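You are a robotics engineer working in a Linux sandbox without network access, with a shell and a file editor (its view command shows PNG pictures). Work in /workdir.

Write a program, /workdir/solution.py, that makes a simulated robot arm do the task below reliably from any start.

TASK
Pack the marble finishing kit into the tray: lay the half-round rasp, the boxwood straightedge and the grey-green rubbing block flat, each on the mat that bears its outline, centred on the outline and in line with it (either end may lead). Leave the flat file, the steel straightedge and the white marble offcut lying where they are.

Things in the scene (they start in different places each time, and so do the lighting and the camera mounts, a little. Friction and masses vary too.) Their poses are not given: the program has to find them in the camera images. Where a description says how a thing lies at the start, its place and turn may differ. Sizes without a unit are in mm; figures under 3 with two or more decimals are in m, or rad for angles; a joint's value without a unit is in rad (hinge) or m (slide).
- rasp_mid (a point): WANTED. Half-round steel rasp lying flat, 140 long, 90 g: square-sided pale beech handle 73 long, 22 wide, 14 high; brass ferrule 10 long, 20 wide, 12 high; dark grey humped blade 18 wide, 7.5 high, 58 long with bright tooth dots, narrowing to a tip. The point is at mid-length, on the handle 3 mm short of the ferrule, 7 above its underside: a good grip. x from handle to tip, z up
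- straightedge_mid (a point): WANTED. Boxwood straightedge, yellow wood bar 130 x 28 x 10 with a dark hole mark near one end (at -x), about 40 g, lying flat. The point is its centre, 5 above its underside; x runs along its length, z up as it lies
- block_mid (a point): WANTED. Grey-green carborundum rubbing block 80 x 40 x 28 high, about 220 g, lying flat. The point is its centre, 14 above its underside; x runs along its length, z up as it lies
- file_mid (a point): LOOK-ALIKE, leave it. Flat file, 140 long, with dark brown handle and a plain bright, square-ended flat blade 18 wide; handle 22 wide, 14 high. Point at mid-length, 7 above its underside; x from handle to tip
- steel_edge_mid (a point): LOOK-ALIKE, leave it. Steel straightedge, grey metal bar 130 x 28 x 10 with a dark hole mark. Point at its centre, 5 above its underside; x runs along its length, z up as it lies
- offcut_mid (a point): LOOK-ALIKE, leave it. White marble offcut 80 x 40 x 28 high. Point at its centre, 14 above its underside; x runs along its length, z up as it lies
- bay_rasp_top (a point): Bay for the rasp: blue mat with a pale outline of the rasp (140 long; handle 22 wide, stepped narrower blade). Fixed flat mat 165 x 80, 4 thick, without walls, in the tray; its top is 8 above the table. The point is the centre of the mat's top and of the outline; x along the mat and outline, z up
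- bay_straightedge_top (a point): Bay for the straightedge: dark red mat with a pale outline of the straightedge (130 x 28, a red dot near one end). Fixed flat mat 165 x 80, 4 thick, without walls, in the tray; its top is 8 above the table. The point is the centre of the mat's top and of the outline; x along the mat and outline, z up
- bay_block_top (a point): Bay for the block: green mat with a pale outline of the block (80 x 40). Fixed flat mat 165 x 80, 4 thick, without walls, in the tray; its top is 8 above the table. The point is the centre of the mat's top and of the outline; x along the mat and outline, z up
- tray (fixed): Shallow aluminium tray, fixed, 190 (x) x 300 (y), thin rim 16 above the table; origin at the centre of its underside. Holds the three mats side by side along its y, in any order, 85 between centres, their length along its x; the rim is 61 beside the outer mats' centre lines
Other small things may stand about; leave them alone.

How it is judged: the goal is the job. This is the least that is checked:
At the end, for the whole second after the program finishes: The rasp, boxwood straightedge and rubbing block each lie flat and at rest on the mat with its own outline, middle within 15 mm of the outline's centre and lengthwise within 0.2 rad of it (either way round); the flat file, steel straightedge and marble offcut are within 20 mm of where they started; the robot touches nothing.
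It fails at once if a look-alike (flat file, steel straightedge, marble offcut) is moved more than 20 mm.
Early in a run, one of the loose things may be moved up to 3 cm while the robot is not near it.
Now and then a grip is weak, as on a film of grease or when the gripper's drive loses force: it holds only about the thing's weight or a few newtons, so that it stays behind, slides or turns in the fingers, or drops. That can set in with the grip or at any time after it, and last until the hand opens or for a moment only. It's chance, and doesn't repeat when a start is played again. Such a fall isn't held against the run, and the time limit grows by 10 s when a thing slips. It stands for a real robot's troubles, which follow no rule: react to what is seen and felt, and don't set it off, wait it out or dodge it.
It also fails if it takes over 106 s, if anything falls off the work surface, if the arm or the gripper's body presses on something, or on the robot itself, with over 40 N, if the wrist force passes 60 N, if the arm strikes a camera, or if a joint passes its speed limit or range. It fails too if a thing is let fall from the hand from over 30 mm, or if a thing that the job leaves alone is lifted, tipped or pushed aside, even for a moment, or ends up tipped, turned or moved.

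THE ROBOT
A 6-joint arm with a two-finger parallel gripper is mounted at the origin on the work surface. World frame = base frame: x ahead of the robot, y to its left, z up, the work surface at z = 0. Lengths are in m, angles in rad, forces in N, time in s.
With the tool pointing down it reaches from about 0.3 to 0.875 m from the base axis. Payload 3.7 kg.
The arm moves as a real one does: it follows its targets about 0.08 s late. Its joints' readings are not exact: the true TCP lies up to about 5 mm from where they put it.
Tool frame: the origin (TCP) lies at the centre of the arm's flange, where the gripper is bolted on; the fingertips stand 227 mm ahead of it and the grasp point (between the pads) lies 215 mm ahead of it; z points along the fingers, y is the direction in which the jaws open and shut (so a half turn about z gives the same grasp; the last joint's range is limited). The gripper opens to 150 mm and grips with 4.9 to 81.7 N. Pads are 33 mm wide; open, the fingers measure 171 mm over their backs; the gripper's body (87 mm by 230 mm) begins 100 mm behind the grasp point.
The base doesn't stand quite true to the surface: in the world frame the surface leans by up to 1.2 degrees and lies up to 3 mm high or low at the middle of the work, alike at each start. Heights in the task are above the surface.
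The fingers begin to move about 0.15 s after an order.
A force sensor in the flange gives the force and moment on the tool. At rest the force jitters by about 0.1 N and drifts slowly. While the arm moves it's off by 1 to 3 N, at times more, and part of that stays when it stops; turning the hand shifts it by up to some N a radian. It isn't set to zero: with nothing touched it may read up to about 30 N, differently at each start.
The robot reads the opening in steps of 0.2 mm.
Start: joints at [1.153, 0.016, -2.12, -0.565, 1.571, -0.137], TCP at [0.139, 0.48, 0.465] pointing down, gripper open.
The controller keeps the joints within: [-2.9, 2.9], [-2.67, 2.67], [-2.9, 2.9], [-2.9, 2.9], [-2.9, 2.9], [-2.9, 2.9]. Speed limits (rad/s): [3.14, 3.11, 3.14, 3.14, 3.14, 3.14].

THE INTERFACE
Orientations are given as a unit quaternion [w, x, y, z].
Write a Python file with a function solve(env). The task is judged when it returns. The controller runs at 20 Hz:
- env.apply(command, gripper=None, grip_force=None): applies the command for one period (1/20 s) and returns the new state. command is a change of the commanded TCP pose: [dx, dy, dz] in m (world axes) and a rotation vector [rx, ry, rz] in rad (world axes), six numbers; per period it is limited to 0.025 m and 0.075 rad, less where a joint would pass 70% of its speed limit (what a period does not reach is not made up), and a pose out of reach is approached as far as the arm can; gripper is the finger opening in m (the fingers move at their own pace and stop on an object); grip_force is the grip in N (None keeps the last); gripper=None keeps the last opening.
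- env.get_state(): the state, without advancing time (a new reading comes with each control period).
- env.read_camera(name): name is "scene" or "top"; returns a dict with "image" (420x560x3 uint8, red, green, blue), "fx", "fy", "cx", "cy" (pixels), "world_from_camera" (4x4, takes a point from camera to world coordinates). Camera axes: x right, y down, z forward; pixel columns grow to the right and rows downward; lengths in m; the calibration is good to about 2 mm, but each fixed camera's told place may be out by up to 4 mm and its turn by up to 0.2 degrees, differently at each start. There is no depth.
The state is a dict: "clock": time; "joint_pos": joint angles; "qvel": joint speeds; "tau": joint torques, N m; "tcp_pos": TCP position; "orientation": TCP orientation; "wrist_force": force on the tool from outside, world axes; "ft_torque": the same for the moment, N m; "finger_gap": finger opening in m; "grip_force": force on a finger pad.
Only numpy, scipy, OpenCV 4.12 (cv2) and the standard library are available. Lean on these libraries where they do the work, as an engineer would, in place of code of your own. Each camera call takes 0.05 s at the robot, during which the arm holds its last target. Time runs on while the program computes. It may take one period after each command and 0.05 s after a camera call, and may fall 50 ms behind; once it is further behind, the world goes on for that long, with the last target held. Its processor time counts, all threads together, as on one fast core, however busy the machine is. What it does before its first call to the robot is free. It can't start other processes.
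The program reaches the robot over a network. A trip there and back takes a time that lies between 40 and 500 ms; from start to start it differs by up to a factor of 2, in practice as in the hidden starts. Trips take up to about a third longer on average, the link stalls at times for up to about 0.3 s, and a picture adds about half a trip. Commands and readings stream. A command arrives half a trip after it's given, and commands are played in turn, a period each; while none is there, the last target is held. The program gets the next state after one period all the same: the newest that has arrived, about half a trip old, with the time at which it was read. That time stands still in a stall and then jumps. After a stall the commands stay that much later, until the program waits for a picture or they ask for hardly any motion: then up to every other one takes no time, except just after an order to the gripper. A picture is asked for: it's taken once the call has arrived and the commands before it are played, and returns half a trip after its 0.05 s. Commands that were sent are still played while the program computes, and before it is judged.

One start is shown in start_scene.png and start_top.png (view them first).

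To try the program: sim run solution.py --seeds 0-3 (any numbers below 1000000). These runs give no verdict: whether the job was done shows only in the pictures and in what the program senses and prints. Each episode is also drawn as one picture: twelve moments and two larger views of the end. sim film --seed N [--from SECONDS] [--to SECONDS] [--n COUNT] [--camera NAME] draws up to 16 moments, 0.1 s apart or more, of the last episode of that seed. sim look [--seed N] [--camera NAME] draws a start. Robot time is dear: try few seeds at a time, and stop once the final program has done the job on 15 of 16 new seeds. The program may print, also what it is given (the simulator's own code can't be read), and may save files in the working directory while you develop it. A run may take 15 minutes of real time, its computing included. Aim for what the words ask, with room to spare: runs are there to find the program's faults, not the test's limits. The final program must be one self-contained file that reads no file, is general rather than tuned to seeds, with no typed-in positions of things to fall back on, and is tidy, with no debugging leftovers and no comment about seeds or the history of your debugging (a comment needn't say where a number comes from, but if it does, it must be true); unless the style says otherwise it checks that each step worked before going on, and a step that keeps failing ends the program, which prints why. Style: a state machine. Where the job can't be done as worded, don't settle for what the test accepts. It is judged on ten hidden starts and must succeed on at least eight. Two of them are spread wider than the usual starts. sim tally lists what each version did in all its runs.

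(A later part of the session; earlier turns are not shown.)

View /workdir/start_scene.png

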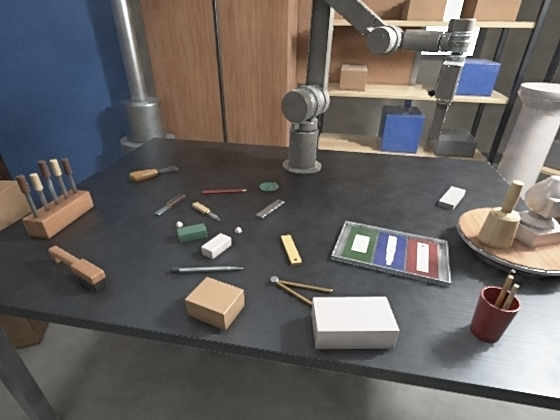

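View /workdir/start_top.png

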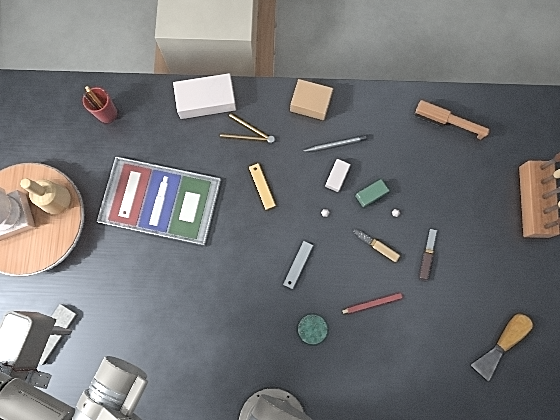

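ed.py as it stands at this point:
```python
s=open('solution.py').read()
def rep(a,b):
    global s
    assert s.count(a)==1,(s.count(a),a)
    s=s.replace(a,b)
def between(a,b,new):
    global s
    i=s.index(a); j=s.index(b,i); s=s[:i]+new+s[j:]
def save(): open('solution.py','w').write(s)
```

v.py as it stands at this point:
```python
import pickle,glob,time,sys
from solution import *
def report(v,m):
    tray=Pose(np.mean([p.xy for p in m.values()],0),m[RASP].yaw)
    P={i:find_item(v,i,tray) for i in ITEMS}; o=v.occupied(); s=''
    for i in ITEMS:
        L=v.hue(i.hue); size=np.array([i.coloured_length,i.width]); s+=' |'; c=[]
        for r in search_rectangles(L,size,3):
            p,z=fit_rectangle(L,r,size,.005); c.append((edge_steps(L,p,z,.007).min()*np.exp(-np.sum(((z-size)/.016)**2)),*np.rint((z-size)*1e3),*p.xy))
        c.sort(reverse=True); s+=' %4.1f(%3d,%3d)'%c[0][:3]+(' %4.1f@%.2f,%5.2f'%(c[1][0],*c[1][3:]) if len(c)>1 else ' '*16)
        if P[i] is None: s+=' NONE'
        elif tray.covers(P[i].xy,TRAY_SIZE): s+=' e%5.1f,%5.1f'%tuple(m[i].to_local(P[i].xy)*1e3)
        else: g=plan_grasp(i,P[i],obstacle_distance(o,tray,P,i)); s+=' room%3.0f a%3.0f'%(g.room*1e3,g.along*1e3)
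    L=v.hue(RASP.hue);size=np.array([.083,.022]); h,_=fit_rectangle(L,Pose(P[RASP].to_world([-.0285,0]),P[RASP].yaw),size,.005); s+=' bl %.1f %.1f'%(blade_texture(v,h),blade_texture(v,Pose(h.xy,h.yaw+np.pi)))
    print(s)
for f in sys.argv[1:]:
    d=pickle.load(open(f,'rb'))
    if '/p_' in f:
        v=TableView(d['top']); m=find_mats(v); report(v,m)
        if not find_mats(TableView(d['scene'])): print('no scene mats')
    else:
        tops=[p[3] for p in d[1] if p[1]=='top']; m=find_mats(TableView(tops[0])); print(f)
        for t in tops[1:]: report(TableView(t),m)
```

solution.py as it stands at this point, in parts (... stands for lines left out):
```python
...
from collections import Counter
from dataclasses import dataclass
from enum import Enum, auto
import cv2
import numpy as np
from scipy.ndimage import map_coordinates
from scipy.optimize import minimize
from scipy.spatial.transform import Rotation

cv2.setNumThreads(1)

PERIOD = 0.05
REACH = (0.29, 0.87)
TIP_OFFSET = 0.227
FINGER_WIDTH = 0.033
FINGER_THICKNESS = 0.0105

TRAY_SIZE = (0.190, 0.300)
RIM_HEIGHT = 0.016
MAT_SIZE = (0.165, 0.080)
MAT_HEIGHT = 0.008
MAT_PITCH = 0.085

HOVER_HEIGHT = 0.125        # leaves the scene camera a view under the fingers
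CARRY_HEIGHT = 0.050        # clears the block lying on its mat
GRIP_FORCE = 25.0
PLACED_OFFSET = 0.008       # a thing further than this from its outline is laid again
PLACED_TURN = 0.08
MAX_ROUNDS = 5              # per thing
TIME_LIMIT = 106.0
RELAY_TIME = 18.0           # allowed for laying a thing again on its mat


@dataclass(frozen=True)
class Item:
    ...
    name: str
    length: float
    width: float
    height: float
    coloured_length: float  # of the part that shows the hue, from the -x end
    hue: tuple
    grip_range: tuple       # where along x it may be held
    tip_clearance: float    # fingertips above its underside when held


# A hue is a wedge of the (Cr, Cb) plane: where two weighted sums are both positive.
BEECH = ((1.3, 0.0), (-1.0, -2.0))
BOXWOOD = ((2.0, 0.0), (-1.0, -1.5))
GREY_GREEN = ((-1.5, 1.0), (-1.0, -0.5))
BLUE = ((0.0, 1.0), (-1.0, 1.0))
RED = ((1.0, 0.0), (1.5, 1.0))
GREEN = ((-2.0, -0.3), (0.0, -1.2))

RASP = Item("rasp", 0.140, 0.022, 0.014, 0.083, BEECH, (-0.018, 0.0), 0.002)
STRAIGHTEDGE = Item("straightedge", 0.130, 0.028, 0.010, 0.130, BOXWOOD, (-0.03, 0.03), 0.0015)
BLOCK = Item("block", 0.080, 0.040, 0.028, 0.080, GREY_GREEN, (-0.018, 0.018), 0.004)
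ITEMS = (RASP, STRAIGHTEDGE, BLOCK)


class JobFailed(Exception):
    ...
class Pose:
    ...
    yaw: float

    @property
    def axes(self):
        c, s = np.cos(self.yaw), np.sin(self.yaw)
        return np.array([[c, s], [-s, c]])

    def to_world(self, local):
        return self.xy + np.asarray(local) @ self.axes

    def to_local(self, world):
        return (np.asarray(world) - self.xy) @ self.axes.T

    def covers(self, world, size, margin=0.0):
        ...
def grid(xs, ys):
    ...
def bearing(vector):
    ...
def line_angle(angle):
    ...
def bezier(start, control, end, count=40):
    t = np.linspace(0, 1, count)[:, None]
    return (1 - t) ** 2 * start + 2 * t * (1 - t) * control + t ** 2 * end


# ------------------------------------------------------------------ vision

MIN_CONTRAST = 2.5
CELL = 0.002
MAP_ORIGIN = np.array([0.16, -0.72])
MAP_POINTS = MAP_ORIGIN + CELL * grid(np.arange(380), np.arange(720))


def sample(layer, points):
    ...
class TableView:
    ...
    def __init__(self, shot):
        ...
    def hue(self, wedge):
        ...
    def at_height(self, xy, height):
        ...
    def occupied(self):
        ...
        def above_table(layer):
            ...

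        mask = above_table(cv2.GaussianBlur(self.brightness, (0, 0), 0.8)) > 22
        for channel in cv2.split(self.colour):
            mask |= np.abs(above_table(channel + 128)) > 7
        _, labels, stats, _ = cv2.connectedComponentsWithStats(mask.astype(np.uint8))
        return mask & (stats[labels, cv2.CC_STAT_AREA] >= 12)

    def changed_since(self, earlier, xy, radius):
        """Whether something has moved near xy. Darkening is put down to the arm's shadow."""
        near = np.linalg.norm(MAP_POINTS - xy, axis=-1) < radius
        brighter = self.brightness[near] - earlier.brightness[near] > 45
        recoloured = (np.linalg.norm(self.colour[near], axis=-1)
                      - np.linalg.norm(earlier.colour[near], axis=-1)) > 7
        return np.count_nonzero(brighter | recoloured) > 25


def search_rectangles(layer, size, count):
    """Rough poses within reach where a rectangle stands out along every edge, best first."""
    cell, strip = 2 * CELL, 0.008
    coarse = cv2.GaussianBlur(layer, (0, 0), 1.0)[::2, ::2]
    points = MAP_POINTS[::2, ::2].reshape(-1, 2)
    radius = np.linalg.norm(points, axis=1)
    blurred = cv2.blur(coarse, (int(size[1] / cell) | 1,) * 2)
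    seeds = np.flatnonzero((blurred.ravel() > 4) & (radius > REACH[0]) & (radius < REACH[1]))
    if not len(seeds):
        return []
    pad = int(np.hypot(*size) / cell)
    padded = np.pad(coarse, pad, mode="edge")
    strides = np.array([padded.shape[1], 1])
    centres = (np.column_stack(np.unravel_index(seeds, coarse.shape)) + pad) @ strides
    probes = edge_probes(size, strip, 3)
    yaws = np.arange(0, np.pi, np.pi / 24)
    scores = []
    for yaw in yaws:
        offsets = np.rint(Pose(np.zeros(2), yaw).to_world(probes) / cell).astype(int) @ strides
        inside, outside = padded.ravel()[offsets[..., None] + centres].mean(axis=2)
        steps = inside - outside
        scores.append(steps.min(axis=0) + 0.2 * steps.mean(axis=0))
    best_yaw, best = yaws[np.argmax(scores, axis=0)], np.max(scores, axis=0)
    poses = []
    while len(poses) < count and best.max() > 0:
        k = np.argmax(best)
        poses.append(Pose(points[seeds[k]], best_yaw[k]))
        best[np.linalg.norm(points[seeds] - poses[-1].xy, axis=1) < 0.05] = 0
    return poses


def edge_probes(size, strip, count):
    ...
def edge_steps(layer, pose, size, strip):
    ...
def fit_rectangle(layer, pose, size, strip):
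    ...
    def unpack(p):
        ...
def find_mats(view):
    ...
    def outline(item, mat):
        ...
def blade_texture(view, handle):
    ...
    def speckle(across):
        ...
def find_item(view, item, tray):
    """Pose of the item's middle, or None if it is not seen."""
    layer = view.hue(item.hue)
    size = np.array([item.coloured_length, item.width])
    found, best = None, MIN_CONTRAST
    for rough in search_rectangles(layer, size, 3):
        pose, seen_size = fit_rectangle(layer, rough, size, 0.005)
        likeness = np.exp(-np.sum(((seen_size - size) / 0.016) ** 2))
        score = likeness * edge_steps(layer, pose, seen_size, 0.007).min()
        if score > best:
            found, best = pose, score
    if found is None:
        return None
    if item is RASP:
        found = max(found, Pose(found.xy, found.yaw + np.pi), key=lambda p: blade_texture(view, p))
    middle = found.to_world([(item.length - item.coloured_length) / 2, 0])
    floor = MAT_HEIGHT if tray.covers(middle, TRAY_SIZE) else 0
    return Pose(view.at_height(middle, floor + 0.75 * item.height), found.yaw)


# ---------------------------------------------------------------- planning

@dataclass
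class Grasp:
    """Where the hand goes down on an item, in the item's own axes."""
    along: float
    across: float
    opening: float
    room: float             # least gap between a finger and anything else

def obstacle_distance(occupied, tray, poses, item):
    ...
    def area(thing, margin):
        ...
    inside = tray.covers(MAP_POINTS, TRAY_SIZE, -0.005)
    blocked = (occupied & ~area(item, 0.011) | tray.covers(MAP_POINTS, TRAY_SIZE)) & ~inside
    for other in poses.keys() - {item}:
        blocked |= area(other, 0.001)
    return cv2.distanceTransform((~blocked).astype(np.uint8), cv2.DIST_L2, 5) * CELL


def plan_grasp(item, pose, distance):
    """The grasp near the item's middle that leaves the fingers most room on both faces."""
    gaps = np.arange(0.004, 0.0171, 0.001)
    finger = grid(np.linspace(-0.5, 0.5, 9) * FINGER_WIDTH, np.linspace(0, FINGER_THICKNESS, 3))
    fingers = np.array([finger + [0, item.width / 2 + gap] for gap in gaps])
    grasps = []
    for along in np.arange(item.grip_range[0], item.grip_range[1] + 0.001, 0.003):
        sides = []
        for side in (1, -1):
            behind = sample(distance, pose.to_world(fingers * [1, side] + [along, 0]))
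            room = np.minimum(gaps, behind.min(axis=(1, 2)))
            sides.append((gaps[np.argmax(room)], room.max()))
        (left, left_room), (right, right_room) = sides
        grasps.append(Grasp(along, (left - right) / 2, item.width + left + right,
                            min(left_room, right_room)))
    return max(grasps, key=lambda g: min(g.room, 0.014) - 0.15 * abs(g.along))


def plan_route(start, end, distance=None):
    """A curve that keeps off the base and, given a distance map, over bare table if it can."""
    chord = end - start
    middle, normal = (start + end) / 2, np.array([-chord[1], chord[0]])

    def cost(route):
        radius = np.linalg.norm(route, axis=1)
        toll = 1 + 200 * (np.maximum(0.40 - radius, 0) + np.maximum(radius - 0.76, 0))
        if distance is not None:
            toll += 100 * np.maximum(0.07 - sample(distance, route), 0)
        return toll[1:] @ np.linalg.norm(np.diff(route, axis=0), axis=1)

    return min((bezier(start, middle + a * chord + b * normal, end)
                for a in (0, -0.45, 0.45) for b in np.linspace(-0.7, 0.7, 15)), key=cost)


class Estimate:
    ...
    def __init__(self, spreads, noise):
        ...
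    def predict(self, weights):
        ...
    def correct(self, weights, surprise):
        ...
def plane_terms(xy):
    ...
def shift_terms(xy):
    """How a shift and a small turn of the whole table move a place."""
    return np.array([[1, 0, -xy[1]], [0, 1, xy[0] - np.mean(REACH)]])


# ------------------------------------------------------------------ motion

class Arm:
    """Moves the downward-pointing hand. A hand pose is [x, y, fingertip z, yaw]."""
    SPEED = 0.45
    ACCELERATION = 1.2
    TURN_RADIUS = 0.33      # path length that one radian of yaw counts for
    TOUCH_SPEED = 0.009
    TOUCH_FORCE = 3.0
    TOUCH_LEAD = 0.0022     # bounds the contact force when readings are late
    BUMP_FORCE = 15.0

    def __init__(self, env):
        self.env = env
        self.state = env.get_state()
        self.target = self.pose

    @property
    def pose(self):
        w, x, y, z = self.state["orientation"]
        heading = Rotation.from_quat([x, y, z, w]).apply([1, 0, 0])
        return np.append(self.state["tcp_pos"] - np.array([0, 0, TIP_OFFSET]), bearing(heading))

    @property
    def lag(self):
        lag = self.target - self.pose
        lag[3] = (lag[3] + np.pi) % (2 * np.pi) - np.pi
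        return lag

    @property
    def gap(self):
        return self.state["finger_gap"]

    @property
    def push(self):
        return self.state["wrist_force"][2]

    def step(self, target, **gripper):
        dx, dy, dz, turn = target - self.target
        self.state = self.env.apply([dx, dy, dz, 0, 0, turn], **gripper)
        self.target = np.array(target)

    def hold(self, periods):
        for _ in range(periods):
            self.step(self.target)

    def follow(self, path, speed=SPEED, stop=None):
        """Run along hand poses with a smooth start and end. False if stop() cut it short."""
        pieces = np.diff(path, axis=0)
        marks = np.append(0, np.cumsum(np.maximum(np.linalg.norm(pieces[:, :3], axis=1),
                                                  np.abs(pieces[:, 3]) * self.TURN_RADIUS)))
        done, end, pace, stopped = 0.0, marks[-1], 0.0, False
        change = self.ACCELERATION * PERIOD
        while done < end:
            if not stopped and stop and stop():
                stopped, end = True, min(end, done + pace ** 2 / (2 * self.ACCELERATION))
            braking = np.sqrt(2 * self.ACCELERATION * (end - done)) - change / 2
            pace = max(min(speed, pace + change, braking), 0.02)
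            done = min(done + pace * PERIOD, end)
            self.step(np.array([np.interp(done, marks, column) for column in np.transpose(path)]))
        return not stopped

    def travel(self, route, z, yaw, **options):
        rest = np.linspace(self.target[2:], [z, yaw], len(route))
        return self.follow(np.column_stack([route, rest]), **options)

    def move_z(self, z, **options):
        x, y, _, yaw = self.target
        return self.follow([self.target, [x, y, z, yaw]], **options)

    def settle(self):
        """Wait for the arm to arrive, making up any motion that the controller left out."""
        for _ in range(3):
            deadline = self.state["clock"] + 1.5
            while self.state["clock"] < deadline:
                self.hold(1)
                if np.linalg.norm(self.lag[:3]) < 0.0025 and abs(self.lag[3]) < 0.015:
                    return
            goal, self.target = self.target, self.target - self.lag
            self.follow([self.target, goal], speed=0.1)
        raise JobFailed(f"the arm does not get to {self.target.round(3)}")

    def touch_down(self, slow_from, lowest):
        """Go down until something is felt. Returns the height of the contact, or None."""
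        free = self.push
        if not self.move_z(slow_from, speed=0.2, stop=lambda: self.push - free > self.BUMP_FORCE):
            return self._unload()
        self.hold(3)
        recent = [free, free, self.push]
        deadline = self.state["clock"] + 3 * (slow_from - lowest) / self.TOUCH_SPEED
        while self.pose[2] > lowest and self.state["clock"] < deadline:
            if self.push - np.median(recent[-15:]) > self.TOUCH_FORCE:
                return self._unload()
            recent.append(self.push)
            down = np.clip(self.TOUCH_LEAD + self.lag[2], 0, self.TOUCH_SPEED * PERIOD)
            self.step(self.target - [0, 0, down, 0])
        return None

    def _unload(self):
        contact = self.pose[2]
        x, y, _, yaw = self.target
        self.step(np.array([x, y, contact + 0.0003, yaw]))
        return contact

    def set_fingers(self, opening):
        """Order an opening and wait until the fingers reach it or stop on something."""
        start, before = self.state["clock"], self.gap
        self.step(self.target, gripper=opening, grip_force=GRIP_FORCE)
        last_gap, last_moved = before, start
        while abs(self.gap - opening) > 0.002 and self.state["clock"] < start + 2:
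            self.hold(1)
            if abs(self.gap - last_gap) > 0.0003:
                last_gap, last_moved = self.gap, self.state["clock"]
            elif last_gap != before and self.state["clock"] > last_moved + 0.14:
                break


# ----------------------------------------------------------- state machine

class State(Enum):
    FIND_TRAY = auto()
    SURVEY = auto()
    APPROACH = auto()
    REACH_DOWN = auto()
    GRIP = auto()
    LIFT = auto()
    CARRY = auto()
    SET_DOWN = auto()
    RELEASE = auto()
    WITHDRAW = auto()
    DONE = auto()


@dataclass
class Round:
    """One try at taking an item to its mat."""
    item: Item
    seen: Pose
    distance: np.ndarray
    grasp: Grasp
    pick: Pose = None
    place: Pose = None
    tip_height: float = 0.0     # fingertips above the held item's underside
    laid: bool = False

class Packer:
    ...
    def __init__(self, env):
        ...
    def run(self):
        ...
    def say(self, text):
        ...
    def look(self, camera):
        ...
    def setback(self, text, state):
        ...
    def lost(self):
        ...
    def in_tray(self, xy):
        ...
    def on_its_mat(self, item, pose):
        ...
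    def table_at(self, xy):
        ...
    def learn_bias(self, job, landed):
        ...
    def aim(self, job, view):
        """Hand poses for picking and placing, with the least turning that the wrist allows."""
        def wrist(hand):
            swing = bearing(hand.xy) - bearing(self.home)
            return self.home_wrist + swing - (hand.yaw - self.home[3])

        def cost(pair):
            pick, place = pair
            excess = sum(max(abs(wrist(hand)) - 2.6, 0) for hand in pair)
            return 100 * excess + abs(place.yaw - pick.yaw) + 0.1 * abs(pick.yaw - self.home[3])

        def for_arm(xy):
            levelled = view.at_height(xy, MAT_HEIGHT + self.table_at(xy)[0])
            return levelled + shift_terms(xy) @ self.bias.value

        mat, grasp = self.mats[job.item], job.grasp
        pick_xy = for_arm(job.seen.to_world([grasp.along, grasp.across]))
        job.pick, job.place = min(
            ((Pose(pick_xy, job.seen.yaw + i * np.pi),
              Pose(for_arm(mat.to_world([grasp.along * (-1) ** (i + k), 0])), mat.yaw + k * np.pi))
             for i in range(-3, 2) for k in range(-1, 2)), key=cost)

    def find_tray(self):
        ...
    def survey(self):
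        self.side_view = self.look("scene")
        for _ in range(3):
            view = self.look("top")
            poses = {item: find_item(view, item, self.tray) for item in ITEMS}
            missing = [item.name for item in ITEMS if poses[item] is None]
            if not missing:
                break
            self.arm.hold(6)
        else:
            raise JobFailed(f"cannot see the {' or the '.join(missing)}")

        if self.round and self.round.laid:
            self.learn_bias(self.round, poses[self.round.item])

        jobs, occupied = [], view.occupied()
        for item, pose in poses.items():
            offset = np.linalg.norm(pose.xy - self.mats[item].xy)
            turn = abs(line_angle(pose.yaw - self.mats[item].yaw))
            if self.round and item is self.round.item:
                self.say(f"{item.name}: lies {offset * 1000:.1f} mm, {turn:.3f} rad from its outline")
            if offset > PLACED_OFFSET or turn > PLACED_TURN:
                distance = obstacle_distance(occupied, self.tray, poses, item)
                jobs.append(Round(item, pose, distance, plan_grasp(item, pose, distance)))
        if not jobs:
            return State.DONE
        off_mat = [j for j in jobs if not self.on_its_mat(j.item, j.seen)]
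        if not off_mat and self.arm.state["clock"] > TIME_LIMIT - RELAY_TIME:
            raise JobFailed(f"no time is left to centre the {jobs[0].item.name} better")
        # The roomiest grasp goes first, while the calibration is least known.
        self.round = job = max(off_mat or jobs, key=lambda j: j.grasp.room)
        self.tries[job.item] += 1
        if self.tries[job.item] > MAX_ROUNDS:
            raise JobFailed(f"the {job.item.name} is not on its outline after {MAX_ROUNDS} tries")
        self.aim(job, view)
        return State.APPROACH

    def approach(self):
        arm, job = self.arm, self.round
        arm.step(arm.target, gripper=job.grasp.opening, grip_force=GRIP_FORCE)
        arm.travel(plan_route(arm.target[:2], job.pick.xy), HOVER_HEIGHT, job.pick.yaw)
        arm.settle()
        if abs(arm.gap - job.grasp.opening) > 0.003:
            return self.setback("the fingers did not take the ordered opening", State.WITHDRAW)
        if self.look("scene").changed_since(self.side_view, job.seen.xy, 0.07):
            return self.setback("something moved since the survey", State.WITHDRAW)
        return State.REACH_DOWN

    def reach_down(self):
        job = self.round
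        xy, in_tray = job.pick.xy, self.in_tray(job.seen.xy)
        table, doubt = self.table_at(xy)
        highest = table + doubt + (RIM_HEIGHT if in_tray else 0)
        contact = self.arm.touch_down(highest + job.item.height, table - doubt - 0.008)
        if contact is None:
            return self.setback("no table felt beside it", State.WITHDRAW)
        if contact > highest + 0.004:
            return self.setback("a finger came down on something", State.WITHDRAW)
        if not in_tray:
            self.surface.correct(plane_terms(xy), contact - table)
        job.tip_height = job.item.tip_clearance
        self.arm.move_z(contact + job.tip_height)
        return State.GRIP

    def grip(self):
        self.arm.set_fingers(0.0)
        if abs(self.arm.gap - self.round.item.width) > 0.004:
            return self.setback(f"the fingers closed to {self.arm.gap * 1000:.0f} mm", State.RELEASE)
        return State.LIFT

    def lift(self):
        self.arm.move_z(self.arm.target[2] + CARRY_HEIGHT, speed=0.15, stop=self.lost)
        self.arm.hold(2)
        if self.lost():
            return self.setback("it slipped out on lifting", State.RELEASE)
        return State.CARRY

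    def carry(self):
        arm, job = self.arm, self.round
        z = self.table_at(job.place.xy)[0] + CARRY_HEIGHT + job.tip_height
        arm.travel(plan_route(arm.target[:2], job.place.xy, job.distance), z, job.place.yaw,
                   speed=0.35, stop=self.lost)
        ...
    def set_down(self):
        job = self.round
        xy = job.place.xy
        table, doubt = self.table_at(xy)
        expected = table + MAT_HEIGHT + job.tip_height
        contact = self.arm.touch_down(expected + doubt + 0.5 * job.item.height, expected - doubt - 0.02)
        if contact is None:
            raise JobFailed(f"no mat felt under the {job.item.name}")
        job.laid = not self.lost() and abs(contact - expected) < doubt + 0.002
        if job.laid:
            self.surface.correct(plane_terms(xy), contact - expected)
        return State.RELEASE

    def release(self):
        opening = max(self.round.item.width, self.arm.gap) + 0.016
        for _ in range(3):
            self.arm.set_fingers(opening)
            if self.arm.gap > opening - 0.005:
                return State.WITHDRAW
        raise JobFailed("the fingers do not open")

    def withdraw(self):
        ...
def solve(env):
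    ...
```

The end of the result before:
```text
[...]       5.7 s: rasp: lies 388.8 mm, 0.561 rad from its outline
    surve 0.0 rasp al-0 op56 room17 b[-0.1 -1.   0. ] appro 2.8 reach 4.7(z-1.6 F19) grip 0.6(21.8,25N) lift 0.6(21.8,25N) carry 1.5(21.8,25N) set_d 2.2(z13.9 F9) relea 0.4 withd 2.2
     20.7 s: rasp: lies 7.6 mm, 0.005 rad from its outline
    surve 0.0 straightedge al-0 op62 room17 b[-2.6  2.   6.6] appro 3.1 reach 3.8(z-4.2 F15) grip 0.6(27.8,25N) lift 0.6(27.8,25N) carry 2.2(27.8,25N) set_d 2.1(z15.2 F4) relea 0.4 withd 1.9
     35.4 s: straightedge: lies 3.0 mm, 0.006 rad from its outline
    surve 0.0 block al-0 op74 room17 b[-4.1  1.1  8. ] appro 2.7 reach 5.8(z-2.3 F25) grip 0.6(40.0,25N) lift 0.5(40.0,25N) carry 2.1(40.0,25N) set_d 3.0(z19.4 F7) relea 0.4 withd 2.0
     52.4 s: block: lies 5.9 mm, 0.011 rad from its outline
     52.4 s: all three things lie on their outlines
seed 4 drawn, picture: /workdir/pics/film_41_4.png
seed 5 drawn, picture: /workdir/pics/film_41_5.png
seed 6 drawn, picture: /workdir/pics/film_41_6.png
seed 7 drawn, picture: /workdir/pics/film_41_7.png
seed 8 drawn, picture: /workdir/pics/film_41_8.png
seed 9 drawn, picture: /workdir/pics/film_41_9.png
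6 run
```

```bash
cd /workdir; cat > t2.py <<'E'
import pickle,glob,sys
from solution import *
g=lambda x:np.clip(x,0,255).astype('uint8')
def col(v): return cv2.cvtColor(g(np.dstack([v.brightness,v.colour+[126,130]])),cv2.COLOR_YCrCb2BGR)
rows=[]
for tag,t in (('156747',19.4),('140860',36.8),('203850',3.2)):
    log,pics=pickle.load(open(f'data/r_{tag}.pkl','rb'))
    k=[i for i,p in enumerate(pics) if p[0]=='approach' and abs(p[2]-t)<.5][0]
    s0,t0,s1,t1=[TableView(pics[i][3]) for i in (k-2,k-1,k,k+2)]
    tray=Pose(np.array([9,9.]),0); p=find_item(t0,RASP,tray); q=find_item(t1,RASP,tray); print(p,q)
    c=((p.xy-MAP_ORIGIN)/CELL).astype(int); s=np.s_[c[0]-50:c[0]+50,c[1]-50:c[1]+50]
    ims=[col(s0),col(s1),cv2.cvtColor(g(128+2*(s1.brightness-s0.brightness)),8),col(t0),cv2.cvtColor(g(t0.occupied()*255),8)]
    rows.append(cv2.resize(np.hstack([i[s] for i in ims]),None,fx=3.8,fy=3.8))
cv2.imwrite('m.png',np.vstack(rows))
tiles=[]
for f in sorted(glob.glob('data/r_*.pkl')):
    log,pics=pickle.load(open(f,'rb')); tops=[p[3]['image'].astype('f') for p in pics if p[1]=='top']
    tiles.append(g(128+2*(tops[-1]-tops[0]))[90:360,60:520,::-1])
cv2.imwrite('m2.png',np.vstack([np.hstack((tiles+tiles)[i*4:i*4+4]) for i in range(3)]))
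E
python3 t2.py
```

View /workdir/m.png

View /workdir/m2.png

```text
Pose(xy=array([ 0.50820008, -0.35219721]), yaw=np.float64(1.222528833848602)) Pose(xy=array([ 0.50823499, -0.35192659]), yaw=np.float64(1.2220760340775898))
Pose(xy=array([ 0.45293823, -0.14711974]), yaw=np.float64(1.5311028370694657)) Pose(xy=array([ 0.4530362 , -0.14751932]), yaw=np.float64(1.524190537487553))
Pose(xy=array([ 0.65357295, -0.19062969]), yaw=np.float64(0.6664951769804425)) Pose(xy=array([ 0.64034207, -0.17112804]), yaw=np.float64(0.6667549409853087))
```

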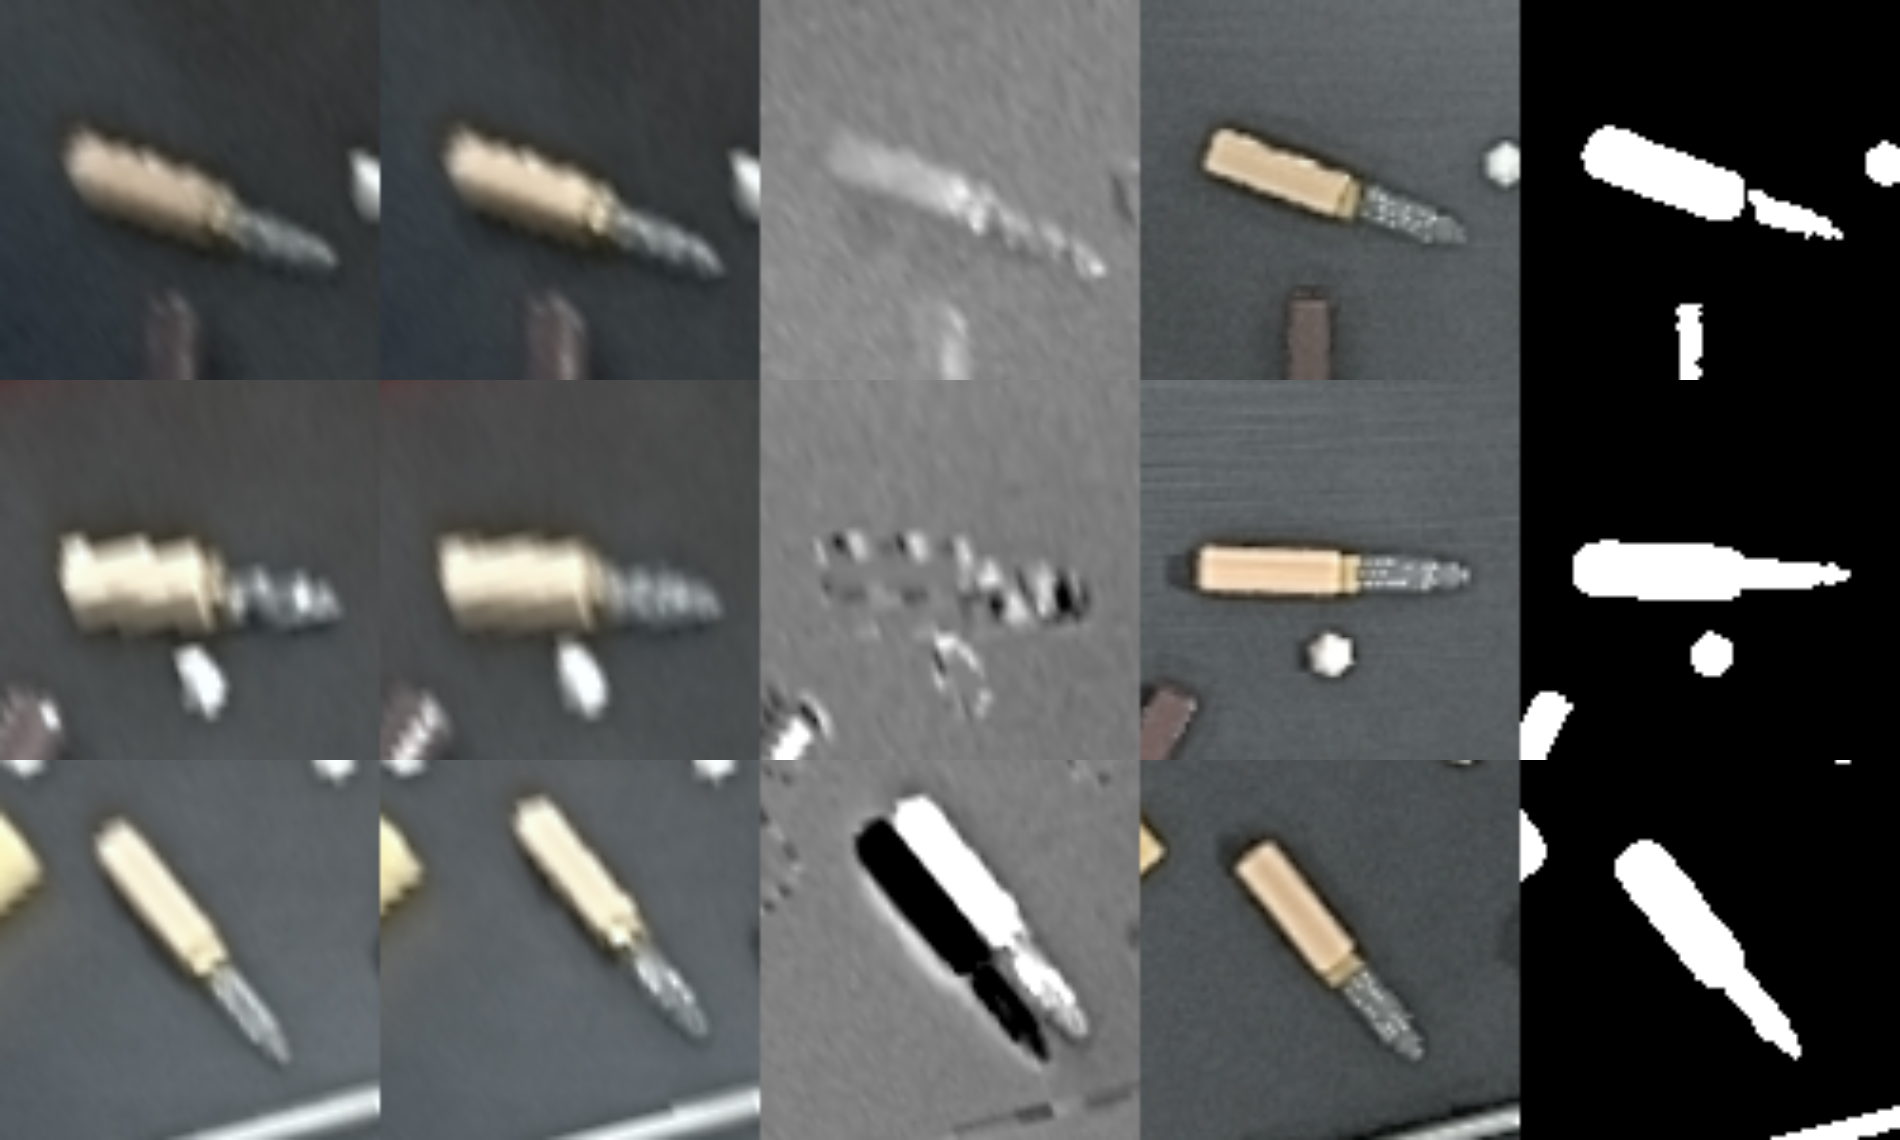

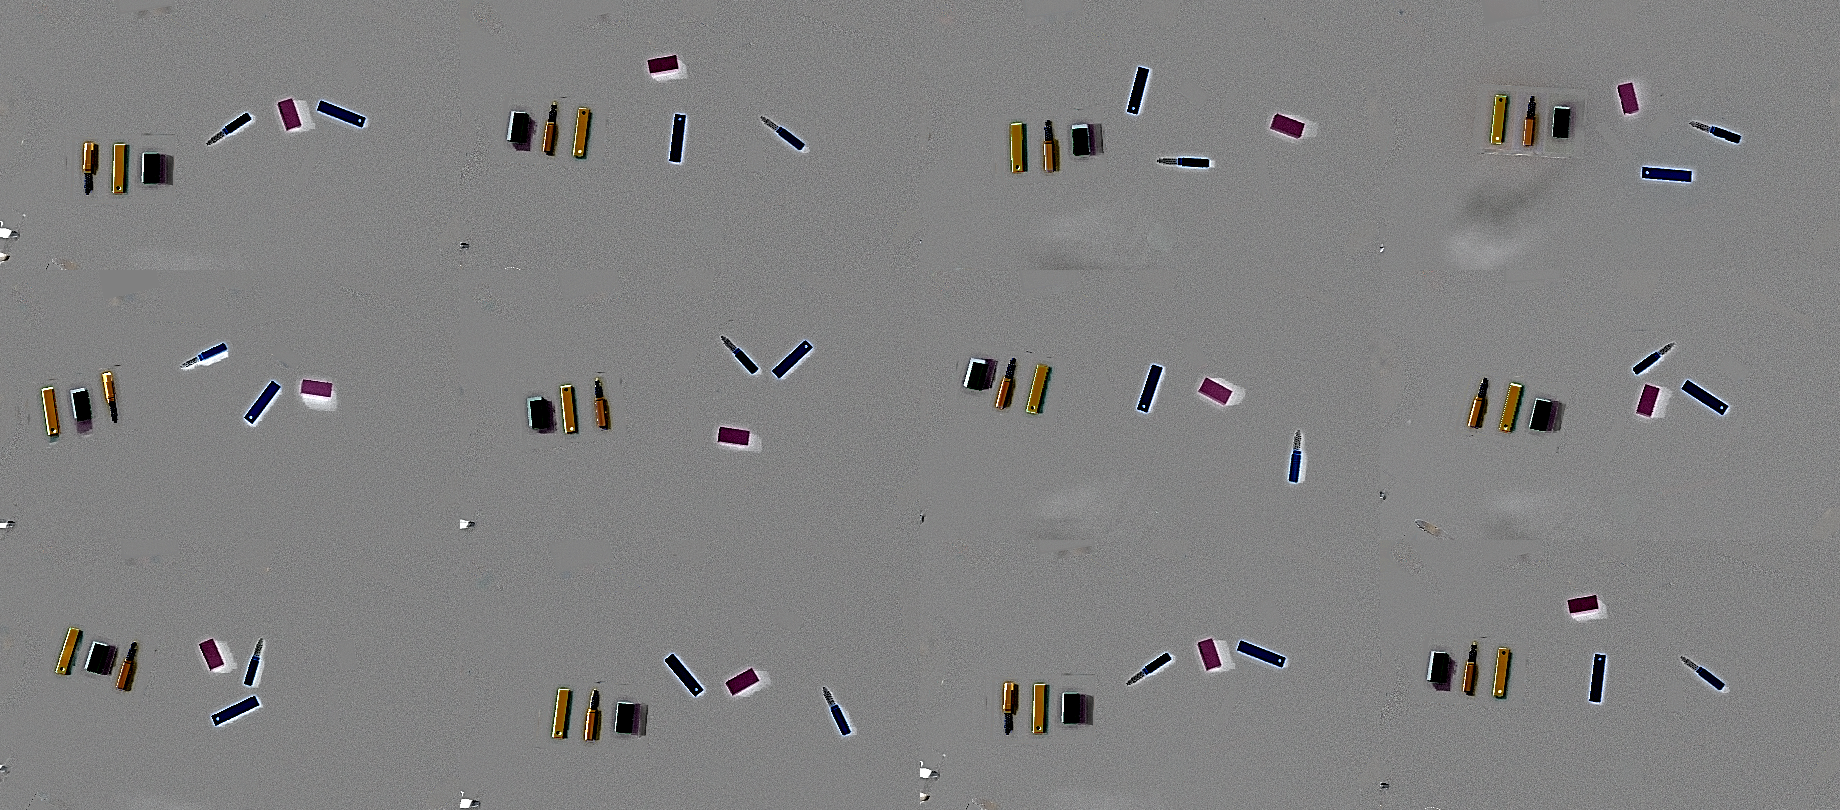

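```bash
cd /workdir; cat > e5.py <<'E'
from ed import *
rep("FINGER_THICKNESS = 0.0105\n","FINGER_THICKNESS = 0.0105\nMAX_OPENING = 0.150\n")
rep("    tip_clearance: float    # fingertips above its underside when held\n","    tip_clearance: float    # fingertips above its underside when held\n    square_ends: bool       # whether it can also be held end to end\n")
rep("BOXWOOD = ((2.0, 0.0), (-1.0, -1.5))","BOXWOOD = ((1.4, 0.0), (-0.7, -1.05))")
rep("MIN_CONTRAST = 2.5","MIN_CONTRAST = 4.5")
between("RASP = Item","ITEMS =",'''RASP = Item("rasp", 0.140, 0.022, 0.014, coloured_length=0.083, hue=BEECH,
            grip_range=(-0.045, 0.0), tip_clearance=0.002, square_ends=False)
STRAIGHTEDGE = Item("straightedge", 0.130, 0.028, 0.010, coloured_length=0.130, hue=BOXWOOD,
                    grip_range=(-0.045, 0.045), tip_clearance=0.0015, square_ends=True)
BLOCK = Item("block", 0.080, 0.040, 0.028, coloured_length=0.080, hue=GREY_GREEN,
             grip_range=(-0.021, 0.021), tip_clearance=0.004, square_ends=True)
''')
between("    def changed_since","def search_rectangles",'''    def changed_since(self, earlier, xy, radius):
        """Whether a thing has turned up near xy where the earlier view had none."""
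        near = np.linalg.norm(MAP_POINTS - xy, axis=-1) < radius
        layers = [(self.brightness, earlier.brightness, 25)]
        layers += [(self.hue(item.hue), earlier.hue(item.hue), 2.5) for item in ITEMS]
        new = [now > 1.25 * cv2.dilate(then, np.ones((3, 3))) + least for now, then, least in layers]
        return np.count_nonzero(near & np.any(new, axis=0)) > 40


''')
rep('''    def to_world(self''','''    def turned(self, angle):
        return Pose(self.xy, self.yaw + angle)

    def to_world(self''')
rep("Pose(found.xy, found.yaw + np.pi)","found.turned(np.pi)")
between('    """Where the hand goes down','    opening: float','''    """Where the hand goes down on an item, in the item's axes turned by `turn`."""
    turn: float             # 0 to hold its sides, a quarter turn to hold its ends
    span: float             # the item's size between the jaws
    along: float
    across: float
''')
between("def plan_grasp","def plan_route",'''def plan_grasp(item, pose, distance):
    """The grasp that leaves the fingers room, by the sides and near the middle if possible."""
    finger = grid(np.linspace(-0.5, 0.5, 9) * FINGER_WIDTH, np.linspace(0, FINGER_THICKNESS, 3))

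    def fit_fingers(turn, span, along):
        gaps = np.linspace(0.004, min(0.017, (MAX_OPENING - span) / 2), 14)
        fingers = np.array([finger + [along, span / 2 + gap] for gap in gaps])
        sides = []
        for side in (1, -1):
            free = sample(distance, pose.turned(turn).to_world(fingers * [1, side])).min(axis=(1, 2))
            room = np.minimum(gaps, np.minimum.accumulate(free))
            sides.append((gaps[np.argmax(room)], room.max()))
        (left, right), rooms = zip(*sides)
        return Grasp(turn, span, along, (left - right) / 2, span + left + right, min(rooms))

    grasps = [fit_fingers(0, item.width, along)
              for along in np.arange(item.grip_range[0], item.grip_range[1] + 0.001, 0.003)]
    if item.square_ends:
        grasps.append(fit_fingers(np.pi / 2, item.length, 0))
    return max(grasps, key=lambda g: min(g.room, 0.013) - 0.13 * abs(g.along) - 0.002 * g.turn)


''')
rep('''    def touch_down(self, slow_from, lowest):''','''    def touch_down(self, slow_from, lowest, force=TOUCH_FORCE):''')
rep("recent[-15:]) > self.TOUCH_FORCE","recent[-15:]) > force")
rep("GRIP_FORCE = 25.0\n","GRIP_FORCE = 25.0\nSEATING_FORCE = 10.0        # presses flat a thing that has tilted in the fingers\n")
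rep("    laid: bool = False\n","    confirmed: bool = False     # the survey before saw it in the same place\n    laid: bool = False\n")
between("        mat, grasp = self.mats","        job.pick, job.place",'''        grasp = job.grasp
        seen, mat = job.seen.turned(grasp.turn), self.mats[job.item].turned(grasp.turn)
        pick_xy = for_arm(seen.to_world([grasp.along, grasp.across]))
''')
rep("job.seen.yaw + i * np.pi","seen.yaw + i * np.pi")
between("        # The roomiest grasp goes","        self.tries[job.item] += 1",'''        # A stray in the tray may block a mat. Otherwise the roomiest grasp goes first,
        # while the calibration is least known.
        job = max(off_mat or jobs, key=lambda j: (self.in_tray(j.seen.xy), j.grasp.room))
        job.confirmed = bool(self.round) and np.linalg.norm(job.seen.xy - self.round.seen.xy) < 0.003
        self.round = job
''')
rep('''        if self.look("scene").changed_since(self.side_view, job.seen.xy, 0.07):
''','''        if not job.confirmed and self.look("scene").changed_since(self.side_view, job.seen.xy, 0.07):
''')
between("    def grip(self)","    def lift",'''    def grip(self):
        arm, grasp = self.arm, self.round.grasp
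        for _ in range(2):
            arm.set_fingers(0.0)
            if abs(arm.gap - grasp.span) > 0.004:
                return self.setback(f"the fingers closed to {arm.gap * 1000:.0f} mm", State.RELEASE)
            if arm.state["grip_force"] > GRIP_FORCE / 2:
                return State.LIFT
            self.say(f"{self.round.item.name}: the grip is weak")
            arm.set_fingers(grasp.opening)
        return State.RELEASE

''')
between("        contact = self.arm.touch_down(expected","        if contact is None:\n            raise",'''        lowest = expected - doubt - 0.02
        slide = job.item.height - job.tip_height    # how far it may have slid down unnoticed
        contact = self.arm.touch_down(expected + doubt + slide, lowest)
''')
rep('''            self.surface.correct(plane_terms(xy), contact - expected)
        return State.RELEASE
''','''            self.surface.correct(plane_terms(xy), contact - expected)
            return State.RELEASE
        if not self.lost():
            self.arm.hold(5)
            self.arm.touch_down(contact, lowest, SEATING_FORCE)
        return self.setback("it slipped in the fingers", State.RELEASE)
''')
rep("        opening = max(self.round.item.width, self.arm.gap) + 0.016\n","        grasp = self.round.grasp\n        opening = min(grasp.opening, max(grasp.span, self.arm.gap) + 0.016)\n")
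save()
E
python3 e5.py; cat > ch.py <<'E'
import pickle,glob,copy
from solution import *
hit={8:[],12:[],20:[]}
for f in sorted(glob.glob('data/r_*.pkl')+glob.glob('old/r_*')):
    log,pics=pickle.load(open(f,'rb')); out=[]
    for k,p in enumerate(pics):
        if p[0]!='approach': continue
        xy=[l[2]['tcp_pos'][:2] for l in log if l[2]['clock']<=p[2]][-1]
        a=TableView([q for q in pics[:k] if q[1]=='scene'][-1][3]); b=TableView(p[3]); out.append(int(b.changed_since(a,xy,.07)))
        if xy[1]<.1:
          for d in hit:
            for ax,sg in((0,1),(0,-1),(1,1),(1,-1)):
                c=copy.copy(a); c.brightness=np.roll(a.brightness,sg*d//2,ax); c.colour=np.roll(a.colour,sg*d//2,ax); hit[d].append(b.changed_since(c,xy,.07))
    print(f,out)
print({d:np.mean(np.reshape(h,(-1,4)),0).round(2) for d,h in hit.items()})
E
python3 ch.py; python3 v.py data/p_* data/r_140860.pkl
```

```text
data/r_077944.pkl [0, 0, 0, 0]
data/r_109262.pkl [0, 0, 0]
data/r_140860.pkl [0, 0, 0, 0]
data/r_156747.pkl [0, 0, 0, 0, 0]
data/r_158300.pkl [0, 0, 0]
data/r_203850.pkl [1, 0, 0, 0]
data/r_286880.pkl [0, 0, 0, 0]
data/r_527591.pkl [0, 0, 0]
data/r_786596.pkl [0, 0, 0]
data/r_820702.pkl [0, 0, 0]
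old/r_158300.pkl [0, 0, 0, 0, 0]
old/r_286880.pkl [0, 0, 0, 0, 0, 0, 0, 0, 0]
{8: array([0.69, 0.56, 0.92, 0.97]), 12: array([0.85, 1.  , 1.  , 1.  ]), 20: array([1., 1., 1., 1.])}
 | 20.8(  0,  1)  0.0@0.54,-0.16 room 17 a  0 | 16.5(  2,  2)  3.2@0.76, 0.12 room 17 a  0 | 12.0(  1,  0)                 room 17 a -0 bl 16.1 0.3
 | 22.6(  0,  2)  0.1@0.53,-0.02 room 17 a  0 | 17.0(  2,  1)  1.9@0.80, 0.10 room 17 a  0 | 13.4(  3, -1) 13.3@0.48,-0.19 room 17 a -0 bl 20.7 1.1
 | 20.0(  1, -1)  0.0@0.54,-0.36 room 17 a  0 | 14.9(  3,  2)  2.0@0.80, 0.09 room 13 a  0 | 12.8(  1,  3) 12.7@0.55,-0.19 room 12 a -0 bl 11.8 1.3
 | 21.2(  0,  1) -0.0@0.58,-0.06 room 17 a  0 | 16.7(  1,  1)  2.3@0.76, 0.11 room 14 a-21 | 12.8(  1,  5) 11.1@0.54,-0.23 room 17 a -0 bl 13.8 0.9
 | 15.5(  0,  1)  0.0@0.47,-0.02 room 17 a  0 | 15.2(  0, -2)  1.7@0.48,-0.34 room 17 a  0 | 13.0(  1,  3)  1.5@0.59, 0.40 room 11 a -0 bl 11.3 -2.8
 | 20.8(  1,  0) -0.0@0.40,-0.03 room 17 a  0 | 15.3(  2,  0)  2.0@0.76, 0.10 room 17 a  0 | 13.4(  1,  1)  0.3@0.23,-0.10 room 17 a -0 bl 15.4 1.7
 | 17.3(  0,  1)  0.0@0.41,-0.18 room 12 a  0 | 16.3(  3,  2)  2.4@0.76, 0.11 room 17 a  0 | 12.4(  2,  1)  2.4@0.61, 0.08 room 17 a -0 bl 19.6 1.6
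 | 19.7(  0,  1)  0.0@0.57,-0.25 room 17 a  0 | 15.8(  2,  3)  2.4@0.76, 0.11 room 17 a  0 | 14.4(  2,  1) 14.2@0.53,-0.14 room 17 a -0 bl 12.2 1.1
 | 20.7( -1, -1)  0.1@0.61,-0.02 room 13 a  0 | 14.6(  4, -2)  3.1@0.76, 0.11 room 17 a  0 | 11.1(  4,  4)  0.3@0.24,-0.10 room 17 a -0 bl 14.8 1.9
 | 19.2(  1,  0)  0.0@0.51,-0.36 room 17 a  0 | 14.3(  1,  2)  1.6@0.79, 0.10 room 17 a  0 | 10.6(  5,  0) 10.5@0.62,-0.28 room 17 a -0 bl 12.9 1.3
 | 20.4(  0,  0)  0.0@0.46,-0.16 room 16 a  0 | 16.4(  2,  2)  3.1@0.79, 0.10 room  9 a  0 | 13.0(  3,  0) 13.0@0.63,-0.17 room 17 a -0 bl 16.9 1.1
 | 18.2(  0,  2)  0.1@0.26,-0.63 room 17 a  0 | 14.3(  3,  1)  2.6@0.80, 0.10 room 17 a  0 | 13.3(  0,  0)  0.3@0.24,-0.10 room 17 a -0 bl 14.2 1.3
 | 15.6(  2,  1) -0.0@0.43,-0.45 room 17 a  0 | 13.2(  2,  3)  2.7@0.79, 0.10 room 17 a  0 | 13.1(  2,  2) 13.1@0.66,-0.11 room 17 a -0 bl 12.2 1.5
 | 18.2(  1,  1)  0.2@0.42,-0.37 room 17 a  0 | 14.7(  3,  1)  3.1@0.80, 0.10 room 17 a  0 | 12.3(  2,  0) 12.3@0.68,-0.19 room 17 a -0 bl 15.5 1.7
 | 18.9(  1,  0)  0.1@0.51,-0.38 room 17 a  0 | 15.6(  1,  3)  2.5@0.80, 0.10 room 17 a  0 | 14.9(  1,  2)  8.6@0.51,-0.08 room 13 a-15 bl 15.7 1.0
 | 16.1(  1,  0)  0.0@0.64,-0.17 room 15 a  0 | 13.8(  2,  1)  2.0@0.76, 0.11 room 17 a  0 | 10.8(  1,  0)  0.5@0.24,-0.09 room 17 a -0 bl 8.4 1.7
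 | 15.1(  1,  1)  0.4@0.65,-0.08 room 17 a  0 | 15.8(  0, -1)  3.0@0.79, 0.09 room 17 a  0 | 13.8(  2,  1) 13.7@0.47,-0.17 room 17 a -0 bl 17.1 0.6
 | 18.1(  1, -1)  0.0@0.60,-0.22 room 17 a  0 | 16.3(  2,  2)  1.7@0.60,-0.32 room 17 a  0 | 12.7(  0,  3)  0.0@0.42,-0.29 room 17 a -0 bl 16.0 1.5
 | 12.6(  2,  2) -0.0@0.43,-0.27 room 17 a  0 | 13.9(  3, -1)  2.0@0.76, 0.11 room 17 a  0 | 13.1(  0,  1)  0.3@0.24,-0.10 room 17 a -0 bl 15.4 2.0
 | 20.4( -1,  1) -0.1@0.65,-0.14 room 17 a  0 | 14.5(  1,  2)  2.2@0.79, 0.10 room 17 a  0 | 12.7(  2,  0) 12.5@0.42,-0.27 room 17 a -0 bl 13.8 1.2
data/r_140860.pkl
 | 20.7( -1,  0) -0.0@0.61,-0.02 room 13 a  0 | 16.4(  2, -1)  3.0@0.76, 0.11 room 17 a  0 | 11.1(  4,  4)  0.3@0.24,-0.10 room 17 a -0 bl 14.4 1.0
 | 20.5(  1, -1)  0.4@0.44, 0.30 room 14 a-39 | 17.7( -1, -2)  3.1@0.76, 0.11 e  1.3, -0.4 | 11.5(  4,  4)  0.3@0.24,-0.10 room 17 a -0 bl 12.2 1.5
 | 20.9(  1, -1)  1.1@0.44, 0.30 room 14 a-39 | 15.1(  2, -2)  3.1@0.76, 0.11 e  0.3, -0.4 | 13.0(  0,  0) -0.0@0.52, 0.15 e  7.3, -2.5 bl 14.8 1.1
 | 21.0(  0, -1)  0.0@0.49, 0.30 room 14 a-39 | 17.4(  0, -2)  3.0@0.76, 0.11 e  1.4, -0.3 | 12.6(  0,  0)  0.7@0.52, 0.14 e  7.3, -2.9 bl 14.8 1.0
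 | 19.8( -3, -6)  0.0@0.51, 0.30 e  2.7, -0.4 | 14.9(  2, -2)  3.2@0.76, 0.11 e  0.3, -0.3 | 13.1(  0,  0)  0.3@0.46, 0.14 e  7.3, -2.8 bl 16.7 6.7
```

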